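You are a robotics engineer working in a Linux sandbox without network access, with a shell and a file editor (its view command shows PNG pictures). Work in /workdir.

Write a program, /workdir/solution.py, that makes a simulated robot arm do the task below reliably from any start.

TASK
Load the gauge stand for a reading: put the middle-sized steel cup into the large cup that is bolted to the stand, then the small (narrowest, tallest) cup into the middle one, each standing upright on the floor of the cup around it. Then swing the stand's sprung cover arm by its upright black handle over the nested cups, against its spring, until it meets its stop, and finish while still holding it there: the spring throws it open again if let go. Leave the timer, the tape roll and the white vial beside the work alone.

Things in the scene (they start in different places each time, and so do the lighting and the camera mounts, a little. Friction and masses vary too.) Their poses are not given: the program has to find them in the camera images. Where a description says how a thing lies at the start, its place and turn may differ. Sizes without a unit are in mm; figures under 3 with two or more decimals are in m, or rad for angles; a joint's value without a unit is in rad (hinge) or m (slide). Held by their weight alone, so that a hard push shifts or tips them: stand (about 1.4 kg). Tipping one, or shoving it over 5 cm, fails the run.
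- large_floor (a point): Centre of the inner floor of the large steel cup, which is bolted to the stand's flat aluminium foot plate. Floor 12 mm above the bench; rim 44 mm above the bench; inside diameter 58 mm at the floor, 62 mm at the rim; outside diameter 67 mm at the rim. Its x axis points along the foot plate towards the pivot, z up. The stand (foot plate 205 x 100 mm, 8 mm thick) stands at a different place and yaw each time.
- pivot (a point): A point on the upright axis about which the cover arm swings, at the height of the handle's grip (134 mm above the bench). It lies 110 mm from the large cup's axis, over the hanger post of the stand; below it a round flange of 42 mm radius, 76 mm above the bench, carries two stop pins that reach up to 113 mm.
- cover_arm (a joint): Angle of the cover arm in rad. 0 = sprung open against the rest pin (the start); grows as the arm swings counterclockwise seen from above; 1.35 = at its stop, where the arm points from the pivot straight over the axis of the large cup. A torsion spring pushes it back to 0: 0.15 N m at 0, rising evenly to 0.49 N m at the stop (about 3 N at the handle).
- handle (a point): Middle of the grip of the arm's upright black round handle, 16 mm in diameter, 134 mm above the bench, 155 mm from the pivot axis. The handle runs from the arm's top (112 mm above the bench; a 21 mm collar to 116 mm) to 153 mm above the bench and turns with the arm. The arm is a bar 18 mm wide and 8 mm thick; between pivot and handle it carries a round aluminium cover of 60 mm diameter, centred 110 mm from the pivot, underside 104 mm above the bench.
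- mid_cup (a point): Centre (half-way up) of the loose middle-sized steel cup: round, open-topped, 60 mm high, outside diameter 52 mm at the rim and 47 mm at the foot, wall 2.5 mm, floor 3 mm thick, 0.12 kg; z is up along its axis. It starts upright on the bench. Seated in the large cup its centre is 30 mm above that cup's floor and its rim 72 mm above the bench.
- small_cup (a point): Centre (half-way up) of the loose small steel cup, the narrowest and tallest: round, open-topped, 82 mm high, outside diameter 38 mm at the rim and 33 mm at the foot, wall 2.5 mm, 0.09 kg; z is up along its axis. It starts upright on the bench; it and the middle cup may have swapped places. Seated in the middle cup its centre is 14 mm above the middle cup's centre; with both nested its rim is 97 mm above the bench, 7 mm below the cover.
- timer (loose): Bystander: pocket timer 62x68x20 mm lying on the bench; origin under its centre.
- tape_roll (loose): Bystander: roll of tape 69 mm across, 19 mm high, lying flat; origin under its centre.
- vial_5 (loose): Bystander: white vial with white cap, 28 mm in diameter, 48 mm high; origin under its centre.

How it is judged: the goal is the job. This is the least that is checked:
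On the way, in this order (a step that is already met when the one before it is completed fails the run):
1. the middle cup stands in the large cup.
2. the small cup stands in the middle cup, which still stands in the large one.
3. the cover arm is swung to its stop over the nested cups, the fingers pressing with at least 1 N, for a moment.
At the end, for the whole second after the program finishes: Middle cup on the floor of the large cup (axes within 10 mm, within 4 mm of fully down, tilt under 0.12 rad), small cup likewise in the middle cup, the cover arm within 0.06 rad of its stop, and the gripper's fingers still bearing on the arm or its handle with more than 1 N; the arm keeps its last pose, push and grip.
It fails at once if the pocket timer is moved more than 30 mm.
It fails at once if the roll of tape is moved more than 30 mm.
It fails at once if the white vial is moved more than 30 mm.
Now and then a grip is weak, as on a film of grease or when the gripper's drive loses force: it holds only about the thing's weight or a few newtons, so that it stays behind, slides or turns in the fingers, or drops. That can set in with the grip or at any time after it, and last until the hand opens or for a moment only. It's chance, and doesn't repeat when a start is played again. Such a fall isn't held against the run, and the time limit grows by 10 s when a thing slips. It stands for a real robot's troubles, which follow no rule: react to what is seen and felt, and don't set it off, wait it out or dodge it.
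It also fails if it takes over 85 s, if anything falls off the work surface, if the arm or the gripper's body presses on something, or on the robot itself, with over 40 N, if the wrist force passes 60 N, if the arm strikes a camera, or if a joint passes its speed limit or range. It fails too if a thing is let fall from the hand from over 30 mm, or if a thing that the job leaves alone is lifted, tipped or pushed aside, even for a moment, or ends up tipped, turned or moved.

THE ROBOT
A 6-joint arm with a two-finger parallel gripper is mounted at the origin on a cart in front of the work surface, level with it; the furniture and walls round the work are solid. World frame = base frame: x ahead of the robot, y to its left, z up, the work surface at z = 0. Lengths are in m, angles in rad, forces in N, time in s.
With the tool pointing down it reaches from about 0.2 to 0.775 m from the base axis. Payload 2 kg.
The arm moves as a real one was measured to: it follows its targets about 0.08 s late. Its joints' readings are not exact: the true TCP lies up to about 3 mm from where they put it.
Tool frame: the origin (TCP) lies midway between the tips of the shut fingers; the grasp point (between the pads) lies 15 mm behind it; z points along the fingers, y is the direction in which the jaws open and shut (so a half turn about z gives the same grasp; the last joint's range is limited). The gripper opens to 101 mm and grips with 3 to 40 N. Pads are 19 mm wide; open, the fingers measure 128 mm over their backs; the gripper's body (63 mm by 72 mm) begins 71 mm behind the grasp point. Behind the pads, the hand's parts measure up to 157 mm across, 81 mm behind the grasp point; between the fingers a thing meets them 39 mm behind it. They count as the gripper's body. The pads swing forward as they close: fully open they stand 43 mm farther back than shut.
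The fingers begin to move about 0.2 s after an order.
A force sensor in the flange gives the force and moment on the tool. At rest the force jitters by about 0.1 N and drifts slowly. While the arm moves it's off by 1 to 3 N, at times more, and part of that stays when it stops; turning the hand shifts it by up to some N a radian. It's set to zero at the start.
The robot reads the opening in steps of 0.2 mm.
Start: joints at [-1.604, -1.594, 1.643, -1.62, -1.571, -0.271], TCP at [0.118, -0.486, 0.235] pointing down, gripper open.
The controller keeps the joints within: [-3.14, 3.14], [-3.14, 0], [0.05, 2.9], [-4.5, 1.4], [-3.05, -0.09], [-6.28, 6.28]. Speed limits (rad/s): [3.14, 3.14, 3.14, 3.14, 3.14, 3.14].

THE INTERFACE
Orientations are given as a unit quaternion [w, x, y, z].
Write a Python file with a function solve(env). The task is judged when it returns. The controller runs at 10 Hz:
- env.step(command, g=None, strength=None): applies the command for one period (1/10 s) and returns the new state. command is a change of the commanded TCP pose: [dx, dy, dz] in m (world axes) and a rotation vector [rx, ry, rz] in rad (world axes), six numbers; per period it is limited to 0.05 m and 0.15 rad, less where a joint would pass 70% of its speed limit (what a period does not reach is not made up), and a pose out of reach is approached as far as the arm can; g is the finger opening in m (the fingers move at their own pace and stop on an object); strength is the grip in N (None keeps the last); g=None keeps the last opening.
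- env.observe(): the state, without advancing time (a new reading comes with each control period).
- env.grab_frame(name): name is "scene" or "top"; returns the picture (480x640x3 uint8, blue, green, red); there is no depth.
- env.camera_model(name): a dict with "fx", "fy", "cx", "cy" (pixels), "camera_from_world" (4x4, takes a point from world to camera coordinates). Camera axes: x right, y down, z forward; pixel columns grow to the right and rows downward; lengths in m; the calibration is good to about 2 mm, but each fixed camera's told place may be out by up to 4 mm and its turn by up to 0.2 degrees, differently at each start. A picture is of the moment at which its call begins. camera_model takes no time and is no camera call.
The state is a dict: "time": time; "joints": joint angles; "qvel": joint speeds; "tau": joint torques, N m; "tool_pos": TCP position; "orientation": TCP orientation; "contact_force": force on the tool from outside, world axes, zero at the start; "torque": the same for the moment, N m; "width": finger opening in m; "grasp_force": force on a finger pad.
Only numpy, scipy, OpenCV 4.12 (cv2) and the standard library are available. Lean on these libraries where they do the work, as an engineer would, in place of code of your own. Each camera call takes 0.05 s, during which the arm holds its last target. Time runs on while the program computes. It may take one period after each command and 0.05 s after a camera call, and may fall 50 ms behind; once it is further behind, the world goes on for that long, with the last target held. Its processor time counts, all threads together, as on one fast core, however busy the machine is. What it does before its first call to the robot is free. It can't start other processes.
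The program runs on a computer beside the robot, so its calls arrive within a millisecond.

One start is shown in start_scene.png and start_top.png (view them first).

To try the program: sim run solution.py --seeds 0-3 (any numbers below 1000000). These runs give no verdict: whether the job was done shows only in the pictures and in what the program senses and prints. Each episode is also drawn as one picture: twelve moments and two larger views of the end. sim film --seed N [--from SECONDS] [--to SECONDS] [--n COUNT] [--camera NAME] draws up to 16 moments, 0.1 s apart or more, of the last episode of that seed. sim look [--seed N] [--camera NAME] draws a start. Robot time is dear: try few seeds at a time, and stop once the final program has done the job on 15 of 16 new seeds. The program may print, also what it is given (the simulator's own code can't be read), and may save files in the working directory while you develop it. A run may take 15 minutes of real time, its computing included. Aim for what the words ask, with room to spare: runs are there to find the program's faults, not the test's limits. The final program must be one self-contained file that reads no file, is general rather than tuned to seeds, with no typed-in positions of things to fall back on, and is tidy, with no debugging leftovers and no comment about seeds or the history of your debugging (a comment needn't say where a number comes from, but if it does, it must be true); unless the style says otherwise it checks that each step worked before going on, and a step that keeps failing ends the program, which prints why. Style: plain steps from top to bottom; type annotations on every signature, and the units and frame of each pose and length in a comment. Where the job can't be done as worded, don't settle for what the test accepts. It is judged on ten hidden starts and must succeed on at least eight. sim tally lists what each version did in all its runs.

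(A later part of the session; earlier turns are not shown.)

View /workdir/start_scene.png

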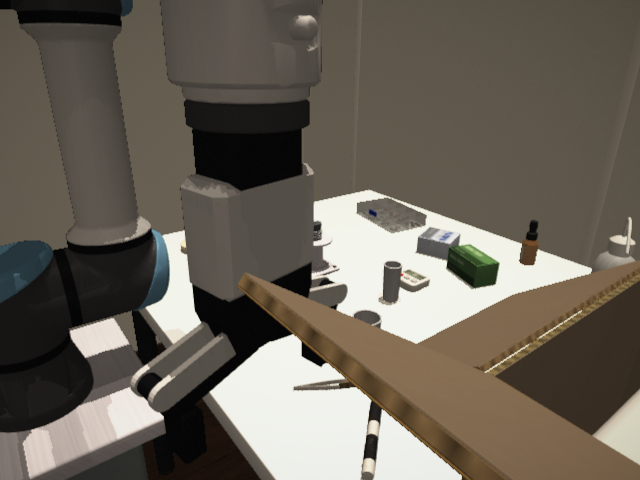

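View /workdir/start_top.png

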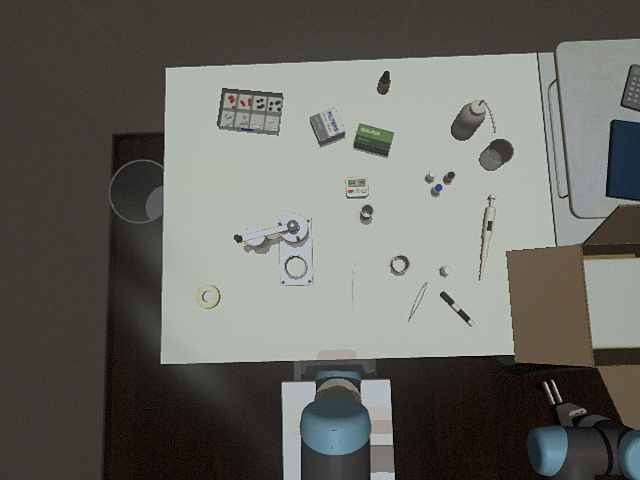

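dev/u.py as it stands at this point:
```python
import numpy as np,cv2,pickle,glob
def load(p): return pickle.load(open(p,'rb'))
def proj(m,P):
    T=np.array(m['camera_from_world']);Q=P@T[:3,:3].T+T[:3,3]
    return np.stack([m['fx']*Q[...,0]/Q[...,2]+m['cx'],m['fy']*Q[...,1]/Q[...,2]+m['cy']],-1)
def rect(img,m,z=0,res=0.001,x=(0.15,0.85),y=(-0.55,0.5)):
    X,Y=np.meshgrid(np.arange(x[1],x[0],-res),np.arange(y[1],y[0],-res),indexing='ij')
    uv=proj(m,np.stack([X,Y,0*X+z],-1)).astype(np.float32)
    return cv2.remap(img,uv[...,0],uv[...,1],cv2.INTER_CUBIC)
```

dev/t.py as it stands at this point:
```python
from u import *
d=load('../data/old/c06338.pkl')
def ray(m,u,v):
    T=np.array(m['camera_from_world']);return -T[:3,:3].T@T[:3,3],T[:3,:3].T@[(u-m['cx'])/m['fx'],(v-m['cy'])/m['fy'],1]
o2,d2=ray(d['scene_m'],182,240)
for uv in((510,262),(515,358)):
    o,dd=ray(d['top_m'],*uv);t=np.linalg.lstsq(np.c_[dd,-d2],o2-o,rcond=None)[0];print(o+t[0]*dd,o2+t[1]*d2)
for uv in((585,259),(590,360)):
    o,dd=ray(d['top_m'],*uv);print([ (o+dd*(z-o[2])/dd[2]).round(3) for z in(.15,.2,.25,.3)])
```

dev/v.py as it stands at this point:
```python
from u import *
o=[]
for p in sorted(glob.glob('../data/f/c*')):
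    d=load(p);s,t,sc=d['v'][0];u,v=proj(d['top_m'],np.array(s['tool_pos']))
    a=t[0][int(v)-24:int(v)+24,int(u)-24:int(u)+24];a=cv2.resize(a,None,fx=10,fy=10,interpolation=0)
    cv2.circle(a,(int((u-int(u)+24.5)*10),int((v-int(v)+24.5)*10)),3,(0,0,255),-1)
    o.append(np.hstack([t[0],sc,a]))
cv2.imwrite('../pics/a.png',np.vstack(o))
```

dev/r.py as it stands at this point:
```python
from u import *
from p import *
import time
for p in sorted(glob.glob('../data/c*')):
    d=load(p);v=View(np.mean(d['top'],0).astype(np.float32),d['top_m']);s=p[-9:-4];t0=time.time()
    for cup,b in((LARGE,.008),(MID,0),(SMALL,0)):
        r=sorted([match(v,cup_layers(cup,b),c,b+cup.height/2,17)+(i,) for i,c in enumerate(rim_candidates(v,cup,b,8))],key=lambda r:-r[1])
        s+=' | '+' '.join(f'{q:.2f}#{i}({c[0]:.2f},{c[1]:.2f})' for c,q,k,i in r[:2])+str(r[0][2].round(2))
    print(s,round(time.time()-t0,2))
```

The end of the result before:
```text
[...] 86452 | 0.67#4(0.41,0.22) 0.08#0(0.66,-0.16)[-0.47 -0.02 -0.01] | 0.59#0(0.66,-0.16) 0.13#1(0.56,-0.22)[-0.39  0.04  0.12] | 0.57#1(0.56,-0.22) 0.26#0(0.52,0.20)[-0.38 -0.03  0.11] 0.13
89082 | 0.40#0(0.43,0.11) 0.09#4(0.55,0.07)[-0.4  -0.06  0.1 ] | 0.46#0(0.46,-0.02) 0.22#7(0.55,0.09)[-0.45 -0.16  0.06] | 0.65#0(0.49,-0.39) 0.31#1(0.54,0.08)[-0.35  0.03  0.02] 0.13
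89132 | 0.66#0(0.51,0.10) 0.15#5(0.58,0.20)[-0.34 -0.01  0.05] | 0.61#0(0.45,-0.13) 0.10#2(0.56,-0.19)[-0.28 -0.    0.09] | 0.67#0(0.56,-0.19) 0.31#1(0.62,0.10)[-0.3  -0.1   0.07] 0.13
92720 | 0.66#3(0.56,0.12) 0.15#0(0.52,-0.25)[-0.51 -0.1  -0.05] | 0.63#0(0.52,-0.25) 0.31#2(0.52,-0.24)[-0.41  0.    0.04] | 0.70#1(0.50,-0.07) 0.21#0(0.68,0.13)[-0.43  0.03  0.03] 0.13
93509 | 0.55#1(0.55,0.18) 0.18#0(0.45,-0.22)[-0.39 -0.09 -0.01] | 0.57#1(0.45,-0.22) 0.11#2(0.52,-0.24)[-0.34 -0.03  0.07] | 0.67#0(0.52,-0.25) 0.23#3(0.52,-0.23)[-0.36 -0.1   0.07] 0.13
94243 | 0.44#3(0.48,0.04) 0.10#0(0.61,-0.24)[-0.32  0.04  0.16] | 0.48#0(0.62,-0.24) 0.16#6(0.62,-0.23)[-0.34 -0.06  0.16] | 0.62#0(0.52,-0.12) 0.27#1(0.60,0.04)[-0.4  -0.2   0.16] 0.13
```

```bash
cd /workdir/dev; cat > t.py <<'E'
from u import *
d=load('../data/old/c06338.pkl')
def ray(m,u,v):
    T=np.array(m['camera_from_world']);return -T[:3,:3].T@T[:3,3],T[:3,:3].T@[(u-m['cx'])/m['fx'],(v-m['cy'])/m['fy'],1]
im=cv2.resize(d['scene'][0],None,fx=2,fy=2)
for uv,c in(((510,262),(0,0,255)),((515,360),(0,255,0)),((585,259),(255,0,0))):
    o,dd=ray(d['top_m'],*uv)
    for z in np.arange(0,.45,.05):
        P=o+dd*(z-o[2])/dd[2];q=(proj(d['scene_m'],P)*2).astype(int);cv2.circle(im,tuple(q),3,c,-1);cv2.putText(im,f'{z:.2f}',tuple(q),0,.5,c);print(uv,P.round(3))
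cv2.imwrite('../pics/a.png',im)
E
python3 t.py
```

View /workdir/pics/a.png

```text
(510, 262) [ 0.516 -0.539  0.   ]
(510, 262) [ 0.512 -0.519  0.05 ]
(510, 262) [ 0.507 -0.498  0.1  ]
(510, 262) [ 0.502 -0.477  0.15 ]
(510, 262) [ 0.498 -0.456  0.2  ]
(510, 262) [ 0.493 -0.435  0.25 ]
(510, 262) [ 0.488 -0.414  0.3  ]
(510, 262) [ 0.483 -0.394  0.35 ]
(510, 262) [ 0.479 -0.373  0.4  ]
(515, 360) [ 0.225 -0.538  0.   ]
(515, 360) [ 0.231 -0.517  0.05 ]
(515, 360) [ 0.237 -0.496  0.1  ]
(515, 360) [ 0.242 -0.476  0.15 ]
(515, 360) [ 0.248 -0.455  0.2  ]
(515, 360) [ 0.254 -0.434  0.25 ]
(515, 360) [ 0.259 -0.413  0.3  ]
(515, 360) [ 0.265 -0.393  0.35 ]
(515, 360) [ 0.271 -0.372  0.4  ]
(585, 259) [ 0.527 -0.769  0.   ]
(585, 259) [ 0.521 -0.74   0.05 ]
(585, 259) [ 0.516 -0.711  0.1  ]
(585, 259) [ 0.511 -0.682  0.15 ]
(585, 259) [ 0.506 -0.653  0.2  ]
(585, 259) [ 0.501 -0.624  0.25 ]
(585, 259) [ 0.496 -0.595  0.3  ]
(585, 259) [ 0.491 -0.566  0.35 ]
(585, 259) [ 0.486 -0.537  0.4  ]
```

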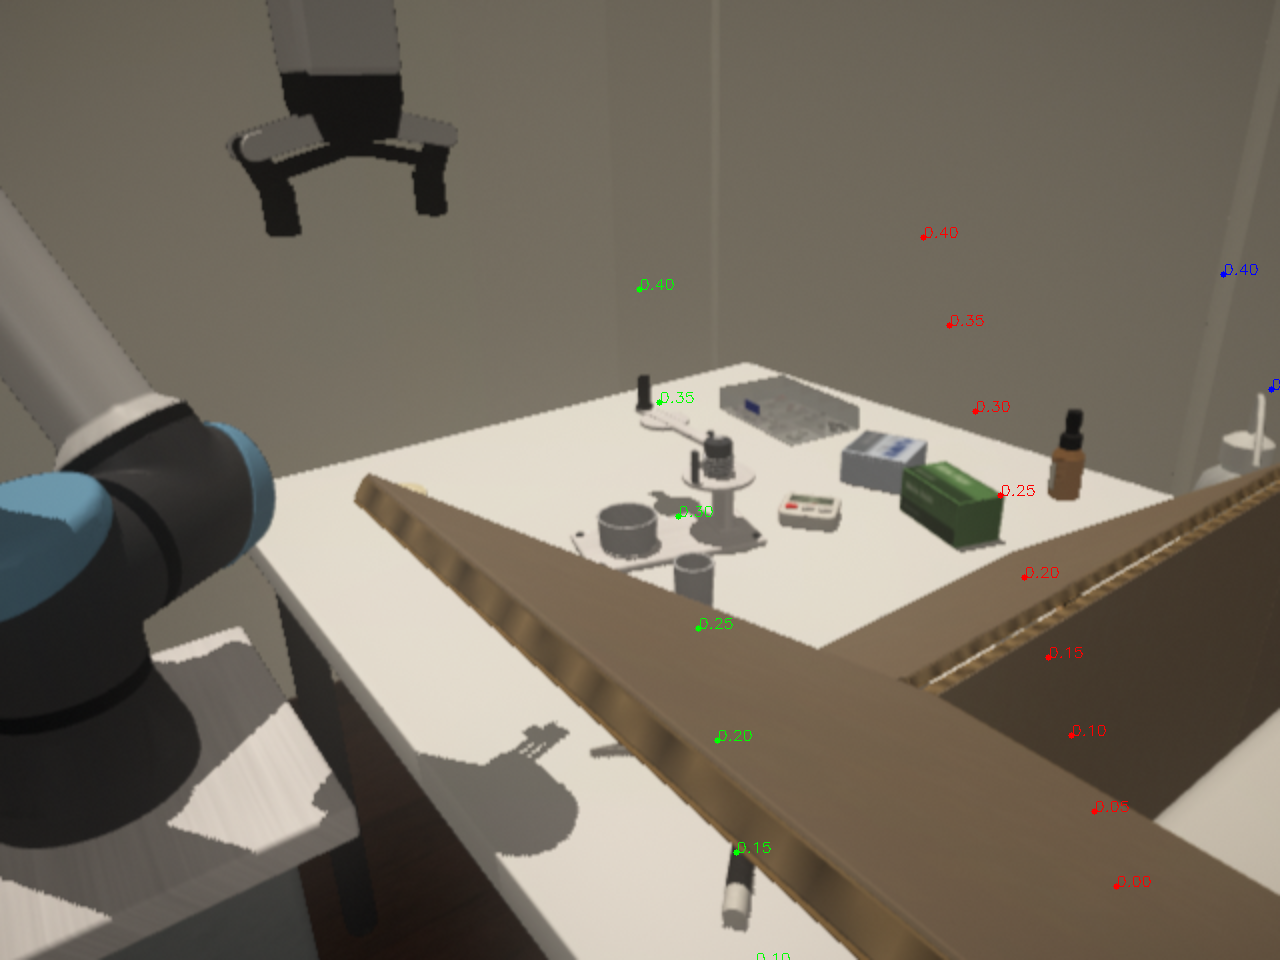

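```bash
cd /workdir; cat > solution.py <<'E'
"""Nest two steel cups in the gauge stand, then hold its sprung cover arm at the stop.

Units are m, rad, N and s. Positions are in the world (robot base) frame, z = 0 on the bench,
unless a comment says otherwise. A "seen" position is a world position as the top camera reports
it; adding the hand-eye offset gives the place to which the TCP must be sent.
"""
from dataclasses import dataclass
from typing import Any, Callable

import cv2
import numpy as np
from scipy import ndimage
from scipy.spatial.transform import Rotation

Array = np.ndarray


class StepFailed(Exception):
    """A step cannot be completed; the message says why."""


@dataclass(frozen=True)
class Cup:
    name: str
    rim: float     # outer radius at the rim, m
    foot: float    # outer radius at the foot, m
    height: float  # m
    floor: float   # thickness of the floor, m
    seat: float    # world z of the underside when in its place on the stand, m


LARGE = Cup("large cup", 0.0335, 0.0315, 0.036, 0.004, 0.008)
MID = Cup("middle cup", 0.026, 0.0235, 0.060, 0.003, 0.012)
SMALL = Cup("small cup", 0.019, 0.0165, 0.082, 0.003, 0.015)
WALL = 0.0025               # thickness of the cups' walls, m

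PIVOT_DISTANCE = 0.110      # large cup's axis to pivot axis, m
HANDLE_DISTANCE = 0.155     # pivot axis to handle axis, m
HANDLE_RADIUS = 0.008       # m
FLANGE_RADIUS = 0.042       # m
STOP_ANGLE = 1.35           # cover arm's angle at its stop, rad
VIAL_HEIGHT = 0.048         # the tallest bystander, m

SEARCH_CORNER = np.array([0.28, -0.48])  # near right corner of the bench area searched, world xy, m
SEARCH_SIZE = np.array([0.52, 0.93])     # its extent along world x and y, m
SIDE_LIMIT = -0.44          # world y beyond which furniture overhangs the bench, m
TRAVEL_Z = 0.19             # world z of the TCP at which the empty hand clears everything, m
LOOK_POSITION = np.array([0.26, -0.05, 0.21])   # TCP out of the top camera's way, world, m
MARKER_POSITION = np.array([0.31, 0.0, 0.20])   # TCP while the fingertips are measured, world, m

PERIOD = 0.1                # control period, s
GRIP_DEPTH = 0.020          # fingertips below a gripped cup's rim, m
CUP_GRIP = 20.0             # N
HANDLE_GRIP = 15.0          # N
MIN_MATCH = 0.33            # share of a patch's edge energy that a model must explain
ATTEMPTS = 4


def unit(angle: float) -> Array:
    """World xy unit vector at `angle` (rad) from the x axis."""
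    return np.array([np.cos(angle), np.sin(angle)])


def heading(vector: Array) -> float:
    """Angle (rad) of a world xy vector from the x axis."""
    return float(np.arctan2(vector[1], vector[0]))


# ---------------------------------------------------------------------------------------- vision

class View:
    """A picture from the top camera, with the mapping between its pixels and level planes."""

    def __init__(self, env: Any) -> None:
        self.grey = np.mean([env.grab_frame("top") for _ in range(2)], axis=(0, 3), dtype=np.float32)
        model = env.camera_model("top")
        intrinsics = np.array([[model["fx"], 0, model["cx"]], [0, model["fy"], model["cy"]], [0, 0, 1]])
        self.projection = intrinsics @ np.asarray(model["camera_from_world"])[:3]

    def homography(self, z: float) -> Array:
        """Takes world xy (m) on the plane at height `z` (m) to pixels."""
        return np.c_[self.projection[:, :2], self.projection[:, 2:] @ [z, 1]]

    def to_pixels(self, xy: Array, z: float) -> Array:
        return cv2.perspectiveTransform(np.reshape(xy, (-1, 1, 2)), self.homography(z)).reshape(xy.shape)

    def to_plane(self, pixels: Array, z: float) -> Array:
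        inverse = np.linalg.inv(self.homography(z))
        return cv2.perspectiveTransform(np.reshape(pixels, (-1, 1, 2)).astype(float), inverse).reshape(pixels.shape)

    def rectified(self, z: float, corner: Array, extent: Array, cell: float) -> Array:
        """The plane at height `z` from world xy `corner` on, columns along x and rows along y (all m)."""
        to_world = np.array([[cell, 0, corner[0]], [0, cell, corner[1]], [0, 0, 1]])
        size = tuple(int(n) for n in np.round(extent / cell))
        return cv2.warpPerspective(self.grey, self.homography(z) @ to_world, size, borderMode=cv2.BORDER_REPLICATE,
                                   flags=cv2.INTER_CUBIC | cv2.WARP_INVERSE_MAP).clip(0, 255)


# Rays(z) gives where each pixel's ray meets the plane at height z, from a trial position (m, as x + iy).
# A Model turns that into the depth of each pixel inside the thing's outline (m) and one mask for each
# evenly lit surface, the first being the dark one.
Rays = Callable[[float], Array]
Model = Callable[[Rays], tuple[Array, list[Array]]]


def mask(depth: Array) -> Array:
    """Soft-edged mask of the pixels whose `depth` (m) inside a shape is positive."""
    return np.clip(0.5 + depth / 0.0016, 0, 1)


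def cone_depth(top: Array, bottom: Array, top_radius: float, bottom_radius: float) -> Array:
    """Depth (m) inside the outline of an upright cone whose end planes the rays meet at `top` and `bottom`."""
    along = top - bottom
    share = np.clip(-(bottom * along.conj()).real / (abs(along) ** 2 + 1e-12), 0, 1)
    side = bottom_radius + share * (top_radius - bottom_radius) - abs(bottom + share * along)
    return np.maximum.reduce([side, top_radius - abs(top), bottom_radius - abs(bottom)])


def cup_model(cup: Cup, base: float) -> Model:
    """Walls, floor and rim of an upright cup whose underside is at world z `base` (m)."""
    def model(rays: Rays) -> tuple[Array, list[Array]]:
        top = rays(base + cup.height)
        outline = cone_depth(top, rays(base), cup.rim, cup.foot)
        mouth = mask(cup.rim - WALL - abs(top))
        rim = mask(cup.rim - abs(top)) - mouth
        floor = mouth * mask(cup.foot - WALL - abs(rays(base + cup.floor)))
        return outline, [mask(outline) - rim - floor, floor, rim]
    return model


def handle_model(rays: Rays) -> tuple[Array, list[Array]]:
    """The black handle and its collar (world heights and radii in m)."""
    outline = np.maximum(cone_depth(rays(0.153), rays(0.112), HANDLE_RADIUS, HANDLE_RADIUS),
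                         cone_depth(rays(0.116), rays(0.112), 0.0105, 0.0105))
    return outline, [mask(outline)]


def edges(images: Array) -> Array:
    """Differences between neighbouring pixels, flattened over the last two axes."""
    centre = images[..., :-1, :-1]
    both = np.concatenate([images[..., :-1, 1:] - centre, images[..., 1:, :-1] - centre], axis=-1)
    return both.reshape(*images.shape[:-2], -1)


def match(view: View, model: Model, xy: Array, z: float, reach: float = 0.0045) -> tuple[float, Array]:
    """Fit a model within `reach` (m) of seen `xy` (m), round height `z` (m); gives its score and seen xy.

    Each surface's brightness is free, so the fit holds under any lighting. The score is the share of
    the edge energy on the thing that the model explains.
    """
    span = np.arange(-17, 18)
    pixels = np.round(view.to_pixels(xy, z)).astype(int) + np.stack(np.meshgrid(span, span), axis=-1)
    seen = edges(np.sqrt(view.grey[pixels[..., 1], pixels[..., 0]]))
    for shifts in (np.arange(-reach, reach + 1e-6, 0.0015), np.linspace(-0.001, 0.001, 5)):
        trials = (xy[0] + shifts[:, None] + 1j * (xy[1] + shifts)).ravel()
        outline, masks = model(
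            lambda height: (view.to_plane(pixels, height) @ [1, 1j] - trials[:, None, None]).astype(np.complex64))
        basis = edges(ndimage.gaussian_filter(np.stack(masks, axis=1), (0, 0, 0.45, 0.45), radius=1))
        overlap = basis @ seen
        gram = basis @ basis.transpose(0, 2, 1) + 1e-3 * np.eye(len(masks))
        brightness = np.linalg.solve(gram, overlap[..., None])[..., 0]
        explained = (brightness * overlap).sum(axis=1) * (brightness[:, 0] < 0)
        best = explained.argmax()
        xy = np.array([trials[best].real, trials[best].imag])
    on_thing = np.tile(outline[best, :-1, :-1] > -0.005, 2).ravel()
    return float(explained[best] / (on_thing @ seen ** 2 + 1e-6)), xy


def rim_candidates(view: View, cup: Cup, base: float) -> Array:
    """Seen xy (m) of the places that look most like the cup's thin bright rim."""
    cell = 0.0015  # m
    plane = np.log(view.rectified(base + cup.height, SEARCH_CORNER, SEARCH_SIZE, cell) + 10)
    size = plane.shape[::-1]
    score = np.zeros_like(plane)
    for angle in np.linspace(0, 2 * np.pi, 24, endpoint=False):
        rim, inside, outside = (
            cv2.getRectSubPix(plane, size, tuple((np.array(size) - 1) / 2 + (cup.rim + extra) / cell * unit(angle)))
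            for extra in (-WALL / 2, -0.0045, 0.002))
        score += np.clip(rim - inside, -0.15, 0.25) + 0.5 * np.clip(rim - outside, 0, 0.25)
    peaks = np.argwhere(score == ndimage.maximum_filter(score, 11))
    strongest = peaks[np.argsort(-score[tuple(peaks.T)])[:20]]
    return SEARCH_CORNER + strongest[:, ::-1] * cell


@dataclass(frozen=True)
class Stand:
    cup: Array  # seen xy of the large cup's axis, m
    yaw: float  # direction from the large cup to the pivot, rad from world x

    @property
    def pivot(self) -> Array:
        return self.cup + PIVOT_DISTANCE * unit(self.yaw)

    def arm_heading(self, angle: float) -> float:
        """Direction (rad from world x) from the pivot to the handle at cover arm `angle` (rad)."""
        return self.yaw + np.pi - STOP_ANGLE + angle

    def on_arm(self, distance: float, angle: float = 0.0) -> Array:
        """Seen xy (m) of the point `distance` (m) out along the cover arm at `angle` (rad)."""
        return self.pivot + distance * unit(self.arm_heading(angle))


def best_match(view: View, model: Model, candidates: Array, z: float) -> tuple[float, Array]:
    """Score and seen xy (m) of the best fit among the candidates (seen xy, m) round height `z` (m)."""
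    return max((match(view, model, xy, z) for xy in candidates), key=lambda fit: fit[0])


def find_stand(view: View) -> Stand:
    """Locate the empty large cup, then the black handle, which fixes the stand's yaw."""
    score, cup = best_match(view, cup_model(LARGE, LARGE.seat), rim_candidates(view, LARGE, LARGE.seat), 0.026)
    if score < MIN_MATCH:
        raise StepFailed(f"the large cup is not to be seen (best match {score:.2f})")
    handle_at_zero_yaw = Stand(np.zeros(2), 0.0).on_arm(HANDLE_DISTANCE)  # from the large cup, m
    distance = np.linalg.norm(handle_at_zero_yaw)
    circle = cup + distance * unit(np.linspace(0, 2 * np.pi, 180, endpoint=False)).T
    columns, rows = view.to_pixels(circle, 0.134).T
    darkness = ndimage.map_coordinates(cv2.blur(view.grey, (5, 5)), [rows, columns], order=1, cval=255)
    dips = np.flatnonzero(darkness == ndimage.minimum_filter1d(darkness, 7, mode="wrap"))
    score, handle = best_match(view, handle_model, circle[dips[np.argsort(darkness[dips])[:5]]], 0.134)
    if score < MIN_MATCH or abs(np.linalg.norm(handle - cup) - distance) > 0.004:
        raise StepFailed(f"the cover arm's handle is not to be seen (best match {score:.2f})")
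    return Stand(cup, heading(handle - cup) - heading(handle_at_zero_yaw))


def find_upright(view: View, cup: Cup, stand: Stand) -> Array | None:
    """Seen xy (m) of a loose cup standing on the bench, if there is one."""
    candidates = [xy for xy in rim_candidates(view, cup, 0.0)
                  if min(np.linalg.norm(xy - stand.cup), np.linalg.norm(xy - stand.pivot)) > 0.04]
    score, xy = best_match(view, cup_model(cup, 0.0), np.array(candidates), cup.height / 2)
    return xy if score > MIN_MATCH else None


def find_nested(view: View, cup: Cup, outer_xy: Array) -> Array | None:
    """Seen xy (m) of a cup standing in its place, in the cup at seen `outer_xy` (m), if it is there."""
    score, xy = match(view, cup_model(cup, cup.seat), outer_xy, cup.seat + cup.height / 2, reach=0.0075)
    print(f"nested {cup.name}: {score:.2f} {(xy - outer_xy) * 1000}")
    return xy if score > 0.2 and np.linalg.norm(xy - outer_xy) < 0.008 else None


def find_fingertips(view: View, tcp: Array, rotation: Rotation) -> Array:
    """Seen xy (m) of the TCP, from the shut black fingers held aslant near world position `tcp` (m)."""
    axes = rotation.as_matrix()
    edge = 0.0095 * axes[:, 0] * np.sign(axes[2, 0])  # TCP to the upper edge of the fingertips, world, m
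    forward = axes[:2, 2] / np.linalg.norm(axes[:2, 2])
    cell, half = 0.0005, 0.032  # m
    corner = (tcp + edge)[:2] - half
    plane = view.rectified((tcp + edge)[2], corner, np.full(2, 2 * half), cell)
    black = np.percentile(plane, 3)
    labels, count = ndimage.label(plane < black + 0.4 * (np.percentile(plane, 60) - black))
    fingers = labels == 1 + np.argmax(np.bincount(labels.ravel(), minlength=count + 2)[1:])
    points = (corner + np.argwhere(fingers)[:, ::-1] * cell) @ np.c_[forward, axes[:2, 1]]  # forward, across
    front = np.percentile(points[:, 0], 99.5)
    band = points[(points[:, 0] < front - 0.003) & (points[:, 0] > front - 0.011)]
    across, width = band[:, 1].mean(), len(band) * cell ** 2 / 0.008
    if abs(width - 0.026) > 0.004:
        raise StepFailed(f"the fingertips are not to be seen (found a shape {width * 1000:.0f} mm wide)")
    core = points[(abs(points[:, 1] - across) < 0.008) & (points[:, 0] > front - 0.008)]
    front += len(core) * cell ** 2 / 0.016 - 0.008
    print("finger width", width)
    return front * forward + across * axes[:2, 1] - edge[:2]


# ---------------------------------------------------------------------------------------- motion

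def pointing_down(jaw: float) -> Rotation:
    """Tool orientation with the fingers down and the jaws opening along `jaw` (rad from world x)."""
    return Rotation.from_euler("xz", [np.pi, jaw + np.pi / 2])


def tip_setback(opening: float) -> float:
    """How far (m) the fingertips stand behind the TCP at `opening` (m); they swing on an arc."""
    link = 0.055  # m
    return link - float(np.sqrt(link ** 2 - (opening / 2 + 0.003) ** 2))


class Robot:
    """The arm, moved by absolute world poses."""

    def __init__(self, env: Any) -> None:
        self.env = env
        self.state = env.observe()
        self.position = np.array(self.state["tool_pos"])  # commanded TCP, world, m
        self.rotation = Rotation.from_quat(self.state["orientation"], scalar_first=True)
        self.offset = np.zeros(2)  # commanded minus seen xy, m

    @property
    def force(self) -> Array:
        """Force on the tool, world axes, N."""
        return np.array(self.state["contact_force"])

    def over(self, seen_xy: Array, z: float) -> Array:
        """TCP target (world, m) at height `z` over a seen position."""
        return np.append(seen_xy + self.offset, z)

    def nearest_down(self, jaw: float) -> Rotation:
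        """Of the two orientations with the jaws along `jaw` (rad from world x), the nearer one."""
        return min((pointing_down(jaw), pointing_down(jaw + np.pi)),
                   key=lambda rotation: (rotation * self.rotation.inv()).magnitude())

    def step(self, position: Array, rotation: Rotation) -> None:
        """Command a pose (world, m) for one period."""
        self.state = self.env.step(np.r_[position - self.position, (rotation * self.rotation.inv()).as_rotvec()])
        self.position, self.rotation = position, rotation

    def wait(self, seconds: float) -> None:
        for _ in range(round(seconds / PERIOD)):
            self.step(self.position, self.rotation)

    def move(self, target: Array, rotation: Rotation | None = None, speed: float = 0.4,
             until: Callable[[], bool] | None = None) -> bool:
        """Move straight to a pose (world, m) at up to `speed` (m/s); False if `until` cut it short."""
        start, start_rotation, start_force = self.position, self.rotation, self.force
        turn = np.zeros(3) if rotation is None else (rotation * start_rotation.inv()).as_rotvec()
        distance = np.linalg.norm(target - start)
        seconds = max(1.5 * distance / speed, np.sqrt(6 * distance / 1.2), 1.5 * np.linalg.norm(turn) / 1.3, PERIOD)
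        for t in np.linspace(0, 1, int(np.ceil(seconds / PERIOD)) + 1)[1:]:
            share = t * t * (3 - 2 * t)
            self.step(start + share * (target - start), Rotation.from_rotvec(share * turn) * start_rotation)
            if until is not None and until():
                return False
            if np.linalg.norm(self.force - start_force) > 25:
                self.step(np.array(self.state["tool_pos"]), self.rotation)
                raise StepFailed(f"the hand ran into something at {np.round(self.position, 3)}")
        return True

    def rise(self, z: float) -> None:
        """Move straight up to world height `z` (m)."""
        self.move(np.append(self.position[:2], z))

    def order_fingers(self, opening: float, strength: float | None = None) -> None:
        """Start the fingers towards `opening` (m), gripping with `strength` (N)."""
        self.state = self.env.step(np.zeros(6), g=opening, strength=strength)

    def set_fingers(self, opening: float, strength: float | None = None) -> None:
        """Order the fingers and wait until they have stopped."""
        self.order_fingers(opening, strength)
        self.wait(0.3)
        for _ in range(15):
            before = self.state["width"]
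            self.wait(PERIOD)
            if abs(self.state["width"] - before) < 0.0003:
                break

    def holds(self, diameter: float) -> bool:
        """Whether the fingers stand as far apart as a thing of this `diameter` (m) is wide."""
        return abs(self.state["width"] - diameter) < 0.005

    def look(self) -> View:
        """Take the hand out of the top camera's way and take a picture."""
        self.rise(max(TRAVEL_Z, self.position[2]))
        self.move(LOOK_POSITION)
        return View(self.env)


# -------------------------------------------------------------------------------------- planning

Disc = tuple[Array, float]  # an upright obstacle: seen xy and radius, m


def clearance(start: Array, end: Array, obstacles: list[Disc]) -> float:
    """Smallest distance (m) from the segment between two seen xy (m) to the obstacles."""
    points = np.linspace(start, end, 40)
    return min(float(np.linalg.norm(points - xy, axis=1).min()) - radius for xy, radius in obstacles)


def stand_obstacles(stand: Stand) -> list[Disc]:
    """The post's flange and the open cover arm."""
    return [(stand.pivot, FLANGE_RADIUS), (stand.on_arm(0.06), 0.012), (stand.on_arm(PIVOT_DISTANCE), 0.03),
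            (stand.on_arm(HANDLE_DISTANCE), 0.012)]


def choose_jaw(xy: Array, obstacles: list[Disc]) -> float:
    """Jaw direction (rad from world x) that leaves the hand the most room round seen `xy` (m)."""
    def room(jaw: float) -> float:
        reach = 0.07 * unit(jaw)
        beside = xy[1] - abs(reach[1]) - SIDE_LIMIT
        return min(clearance(xy - reach, xy + reach, obstacles), beside, 0.06) + 0.002 * abs(np.sin(jaw))
    return max(np.linspace(0, np.pi, 24, endpoint=False), key=room)


def choose_route(start: Array, end: Array, obstacles: list[Disc]) -> list[Array]:
    """Waypoints (seen xy, m) that lead a held cup to `end` past the obstacles."""
    def cost(via: Array) -> float:
        room = min(clearance(start, via, obstacles), clearance(via, end, obstacles), 0.055)
        return float(np.linalg.norm(via - start) + np.linalg.norm(end - via)) - 30 * room
    detours = [centre + radius * unit(angle) for centre in (start, end) for radius in (0.07, 0.13)
               for angle in np.linspace(0, 2 * np.pi, 16, endpoint=False)]
    via = min((xy for xy in detours if xy[1] > min(start[1], SIDE_LIMIT + 0.1) and np.linalg.norm(xy) < 0.73), key=cost)
    return [end] if cost(end) <= cost(via) + 0.01 else [via, end]


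# ----------------------------------------------------------------------------------------- steps

def calibrate(robot: Robot) -> None:
    """Measure the hand-eye offset by showing the shut fingertips to the top camera."""
    robot.order_fingers(0.0)
    robot.move(MARKER_POSITION, pointing_down(np.radians(155)) * Rotation.from_euler("y", -0.7))
    robot.wait(0.3)
    robot.offset = robot.position[:2] - find_fingertips(View(robot.env), robot.position, robot.rotation)
    print("offset", robot.offset * 1000)


def grip_height(cup: Cup) -> float:
    """Height (m) of the TCP above the underside of a gripped cup."""
    return cup.height - GRIP_DEPTH - tip_setback(2 * cup.rim)


def pick(robot: Robot, cup: Cup, xy: Array, jaw: float) -> bool:
    """Grip the cup that stands at seen `xy` (m) with the jaws along `jaw` (rad); False if it is missed."""
    opening = 2 * cup.rim + 0.026
    robot.order_fingers(opening)
    robot.move(robot.over(xy, TRAVEL_Z), robot.nearest_down(jaw))
    robot.move(robot.over(xy, cup.height + 0.005))
    free = robot.force[2]
    if not robot.move(robot.over(xy, grip_height(cup)), speed=0.1, until=lambda: robot.force[2] - free > 6):
        return False
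    robot.wait(PERIOD)
    robot.set_fingers(0.0, CUP_GRIP)
    return robot.holds(2 * cup.rim)


def lower(robot: Robot, cup: Cup, base: float) -> float:
    """Lower the held cup onto a floor at world z `base` (m) until it touches; gives how high (m) it ended."""
    expected = base + grip_height(cup)
    robot.wait(0.2)
    free = robot.force[2]
    while robot.position[2] > expected - 0.005 and robot.holds(2 * cup.rim):
        speed = 0.04 if robot.position[2] > expected + 0.008 else 0.012  # m/s
        robot.step(robot.position - [0, 0, speed * PERIOD], robot.rotation)
        if robot.force[2] - free > 4:
            robot.step(np.append(robot.position[:2], robot.state["tool_pos"][2]), robot.rotation)
            break
    return robot.position[2] - expected


def carry(robot: Robot, cup: Cup, route: list[Array], z: float) -> bool:
    """Lift the TCP to world height `z` (m) and follow the route (seen xy, m); False if the cup is lost."""
    targets = [np.append(robot.position[:2], z)] + [robot.over(xy, z) for xy in route]
    return all(robot.move(target, speed=0.2, until=lambda: not robot.holds(2 * cup.rim)) for target in targets)


def transfer(robot: Robot, cup: Cup, xy: Array, outer: Cup, outer_xy: Array, obstacles: list[Disc]) -> str:
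    """One try at moving a cup from seen `xy` into the cup at seen `outer_xy` (m); says how it went."""
    if not pick(robot, cup, xy, choose_jaw(xy, obstacles + [(outer_xy, LARGE.rim)])):
        return "the fingers missed it"
    # The cup is carried low, but clears everything even if it slides to the fingertips.
    z = max(VIAL_HEIGHT, outer.seat + outer.height) + GRIP_DEPTH + 0.003 + grip_height(cup)
    route = choose_route(xy, outer_xy, obstacles)
    if not carry(robot, cup, route, z):
        return "it slipped from the fingers"
    height = lower(robot, cup, cup.seat)
    print("height", height, "route", route)
    if not robot.holds(2 * cup.rim):
        return "it slipped from the fingers over the stand"
    if height > GRIP_DEPTH + 0.005:
        if carry(robot, cup, route[-2::-1] + [xy], z):
            lower(robot, cup, 0.0)
        return "it caught on the rim and was put back"
    return "it was set down"


def nest(robot: Robot, view: View, cup: Cup, outer: Cup, outer_xy: Array, stand: Stand) -> tuple[View, Array]:
    """Put a cup into the one at seen `outer_xy` (m); gives the picture that shows it there and its seen xy."""
    for _ in range(ATTEMPTS):
        xy = find_upright(view, cup, stand)
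        if xy is None:
            raise StepFailed(f"the {cup.name} is not to be seen standing on the bench")
        obstacles = stand_obstacles(stand)
        neighbour = find_upright(view, SMALL, stand) if cup is MID else None
        if neighbour is not None:
            obstacles.append((neighbour, SMALL.rim))
        outcome = transfer(robot, cup, xy, outer, outer_xy, obstacles)
        robot.set_fingers(2 * cup.rim + 0.02)
        view = robot.look()
        nested = find_nested(view, cup, outer_xy)
        print(f"{robot.state['time']:.1f} s, {cup.name}: {outcome}; {'not ' * (nested is None)}seen in the {outer.name}")
        if nested is not None:
            return view, nested
    raise StepFailed(f"the {cup.name} is not in the {outer.name} after {ATTEMPTS} tries")


def swing_cover(robot: Robot, stand: Stand) -> None:
    def pose(angle: float) -> tuple[Array, Rotation]:
        return robot.over(stand.on_arm(HANDLE_DISTANCE, angle), 0.122), robot.nearest_down(stand.arm_heading(angle) + np.pi / 2)
    position, rotation = pose(0.02)
    robot.order_fingers(0.05)
    robot.move(np.append(position[:2], TRAVEL_Z), rotation)
    robot.move(position, speed=0.1)
    robot.wait(0.2)
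    zero = robot.force
    robot.set_fingers(0.0, HANDLE_GRIP)
    t = np.linspace(0, 1, 40)
    for angle in np.r_[0.02 + (STOP_ANGLE - 0.08) * t * t * (3 - 2 * t), np.arange(STOP_ANGLE - 0.06, STOP_ANGLE + 0.035, 0.003)]:
        robot.step(*pose(angle))
        f = robot.force - zero
        h = stand.arm_heading(angle)
        print(f"{angle:.3f} t{-f[:2] @ unit(h + np.pi / 2):.1f} r{f[:2] @ unit(h):.1f} z{f[2]:.1f} g{robot.state['grasp_force']:.0f} w{robot.state['width'] * 1000:.1f}", end=" | ")


def solve(env: Any) -> None:
    robot = Robot(env)
    try:
        view = View(env)
        stand = find_stand(view)
        calibrate(robot)
        view, mid_xy = nest(robot, view, MID, LARGE, stand.cup, stand)
        nest(robot, view, SMALL, MID, mid_xy, stand)
        swing_cover(robot, stand)
    except StepFailed as failure:
        print(f"Stopped: {failure}.")
E
cat > dev/log.py <<'E'
import numpy as np, pickle, sys, types
def load():
    m=types.ModuleType('sol');sys.modules['sol']=m;exec(compile(open('/workdir/solution.py').read(),'solution.py','exec'),m.__dict__);return m
class W:
    def __init__(s,e): s.e=e;s.st=[];s.fr=[];s.g=None
    def step(s,c,g=None,strength=None):
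        r=s.e.step(c,g=g,strength=strength);s.g=s.g if g is None else g;s.st.append(dict(r,g=s.g));return r
    def observe(s): return s.e.observe()
    def camera_model(s,n): return s.e.camera_model(n)
    def grab_frame(s,n):
        f=s.e.grab_frame(n);s.fr.append((s.e.observe(),n,f));return f
def run(env,fn,tag='r'):
    w=W(env);m=env.camera_model('top');k=int(abs(m['camera_from_world'][0][3])*1e7)%100000
    np.set_printoptions(precision=3,suppress=True);print('log',k)
    try: fn(w)
    finally: pickle.dump({'st':w.st,'fr':w.fr,'top_m':m},open(f'/workdir/data/runs/{tag}{k:05d}.pkl','wb'))
M=load()
def solve(env): run(env,M.solve)
E
mkdir -p data/runs; cd dev; cat > off.py <<'E'
import sys;sys.path.insert(0,'..')
from u import *
import solution as S
class E:
    def __init__(s,fr,m): s.fr=list(fr);s.m=m
    def grab_frame(s,n): return s.fr.pop(0)
    def camera_model(s,n): return s.m
def V(fr,m): return S.View(E(fr,m))
if __name__=='__main__':
  for p in sorted(glob.glob('../data/c*')):
    d=load(p);v=V(d['top'],d['top_m']);st=S.find_stand(v)
    h=S.match(v,S.handle_model,st.on_arm(.155),.134)
    a,b=S.find_upright(v,S.MID,st),S.find_upright(v,S.SMALL,st);ob=S.stand_obstacles(st)
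    print(p[-9:-4],st.cup.round(3),round(st.yaw,2),round(h[0],2),((h[1]-st.on_arm(.155))*1e3).round(1),a.round(3),b.round(3),round(S.choose_jaw(a,ob+[(b,.019)]),2),len(S.choose_route(a,st.cup,ob+[(b,.019)])),len(S.choose_route(b,st.cup,ob)))
E
python3 off.py
```

```text
00059 [0.452 0.041] -0.01 0.61 [-0.5 -1. ] [ 0.633 -0.286] [ 0.425 -0.184] 1.57 2 1
03380 [0.419 0.16 ] 0.01 0.55 [0.5 1. ] [ 0.43 -0.21] [ 0.657 -0.215] 1.57 1 2
04401 [0.576 0.158] 0.16 0.49 [-0.5 -1. ] [ 0.475 -0.023] [ 0.68  -0.195] 1.57 1 1
06338 [0.544 0.044] -0.3 0.54 [-1.  -0.5] [ 0.578 -0.312] [ 0.489 -0.141] 1.18 2 1
17925 [0.412 0.208] -0.1 0.45 [ 0.  -0.5] [ 0.554 -0.13 ] [ 0.481 -0.154] 1.83 2 1
18488 [0.482 0.102] -0.14 0.44 [-1.  0.] [ 0.541 -0.254] [ 0.455 -0.113] 1.57 2 1
19854 [0.47  0.072] -0.27 0.65 [0.5 0.5] [ 0.406 -0.173] [ 0.559 -0.227] 1.57 1 2
23752 [0.582 0.1  ] 0.27 0.71 [0.  0.5] [ 0.49  -0.235] [ 0.58  -0.319] 1.57 1 1
29211 [0.574 0.01 ] -0.07 0.73 [-0.5 -0.5] [ 0.5   -0.222] [ 0.5  -0.12] 0.65 2 1
32449 [0.414 0.177] 0.06 0.59 [1.  1.5] [ 0.426 -0.142] [ 0.498 -0.334] 1.57 1 1
34272 [0.402 0.166] 0.27 0.44 [0. 0.] [ 0.604 -0.375] [ 0.519 -0.093] 0.0 2 1
40426 [ 0.515 -0.013] -0.06 0.73 [0. 0.] [ 0.574 -0.212] [ 0.447 -0.194] 1.57 1 1
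41517 [0.53  0.114] -0.08 0.7 [-0.5 -0.5] [ 0.451 -0.178] [ 0.565 -0.366] 1.57 1 1
43926 [0.433 0.213] -0.09 0.55 [0. 0.] [ 0.626 -0.196] [ 0.566 -0.041] 1.57 2 2
45536 [0.462 0.072] -0.21 0.59 [0. 0.] [ 0.535 -0.133] [ 0.405 -0.168] 1.57 2 1
48303 [0.571 0.078] -0.16 0.41 [-1. -1.] [ 0.559 -0.374] [ 0.54  -0.064] 0.0 2 1
51020 [0.591 0.132] 0.09 0.5 [-0.5 -1. ] [ 0.44  -0.186] [ 0.472 -0.328] 1.57 1 1
53029 [0.425 0.049] 0.01 0.46 [0. 0.] [ 0.634 -0.272] [ 0.422 -0.056] 1.57 2 1
55402 [0.465 0.24 ] -0.28 0.53 [-0.5  0. ] [ 0.503 -0.27 ] [ 0.553 -0.1  ] 1.57 2 2
61497 [0.468 0.017] 0.12 0.52 [ 0. -1.] [ 0.527 -0.321] [ 0.523 -0.11 ] 0.92 2 1
62666 [0.59 0.05] 0.17 0.49 [ 0.  -0.5] [ 0.394 -0.168] [ 0.542 -0.267] 1.57 1 1
65420 [0.572 0.07 ] -0.25 0.74 [0.5 0.5] [ 0.528 -0.088] [ 0.602 -0.311] 1.57 1 1
66185 [0.529 0.18 ] -0.24 0.51 [-0.5 -0.5] [ 0.612 -0.324] [ 0.516 -0.191] 0.92 2 1
71849 [0.506 0.113] -0.25 0.48 [-0.5 -1. ] [ 0.518 -0.151] [ 0.458 -0.011] 1.57 2 1
72136 [0.446 0.101] -0.28 0.57 [-1. -1.] [ 0.434 -0.149] [ 0.553 -0.36 ] 1.57 1 2
72234 [0.579 0.033] -0.11 0.47 [-0.5 -0.5] [ 0.442 -0.062] [ 0.68  -0.178] 1.57 1 2
77918 [0.486 0.061] 0.09 0.68 [0. 0.] [ 0.498 -0.132] [ 0.592 -0.278] 1.57 1 1
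78386 [ 0.59  -0.001] -0.12 0.52 [0.5 0.5] [ 0.496 -0.138] [ 0.632 -0.165] 1.57 1 1
79284 [0.525 0.146] 0.14 0.44 [-0.5 -1. ] [ 0.429 -0.132] [ 0.532 -0.205] 1.57 1 1
79645 [0.515 0.26 ] 0.19 0.43 [ 0. -1.] [ 0.538 -0.082] [ 0.594 -0.257] 1.57 1 1
80798 [0.499 0.043] -0.14 0.66 [0.  0.5] [ 0.638 -0.168] [ 0.456 -0.201] 1.57 2 1
81235 [0.456 0.176] 0.22 0.49 [0. 0.] [ 0.572 -0.052] [ 0.658 -0.144] 1.57 1 1
82788 [0.532 0.078] -0.25 0.44 [0.5 0.5] [ 0.65  -0.146] [ 0.507 -0.132] 1.57 2 1
84866 [0.525 0.052] 0.08 0.69 [0. 0.] [ 0.564 -0.154] [ 0.524 -0.358] 1.57 1 1
86452 [0.41 0.22] -0.2 0.46 [-0.5  0. ] [ 0.662 -0.161] [ 0.564 -0.222] 1.57 2 2
89082 [0.434 0.11 ] -0.25 0.48 [-1. -1.] [ 0.462 -0.02 ] [ 0.492 -0.39 ] 1.83 1 1
89132 [0.507 0.101] -0.07 0.73 [0.5 0.5] [ 0.447 -0.134] [ 0.559 -0.189] 1.57 1 1
92720 [0.565 0.118] 0.05 0.5 [0. 0.] [ 0.516 -0.247] [ 0.502 -0.074] 1.57 2 1
93509 [0.553 0.177] 0.13 0.65 [ 0.  -0.5] [ 0.45  -0.218] [ 0.524 -0.246] 1.31 1 1
94243 [0.484 0.042] -0.02 0.48 [0.  0.5] [ 0.621 -0.238] [ 0.519 -0.123] 1.57 2 1
```

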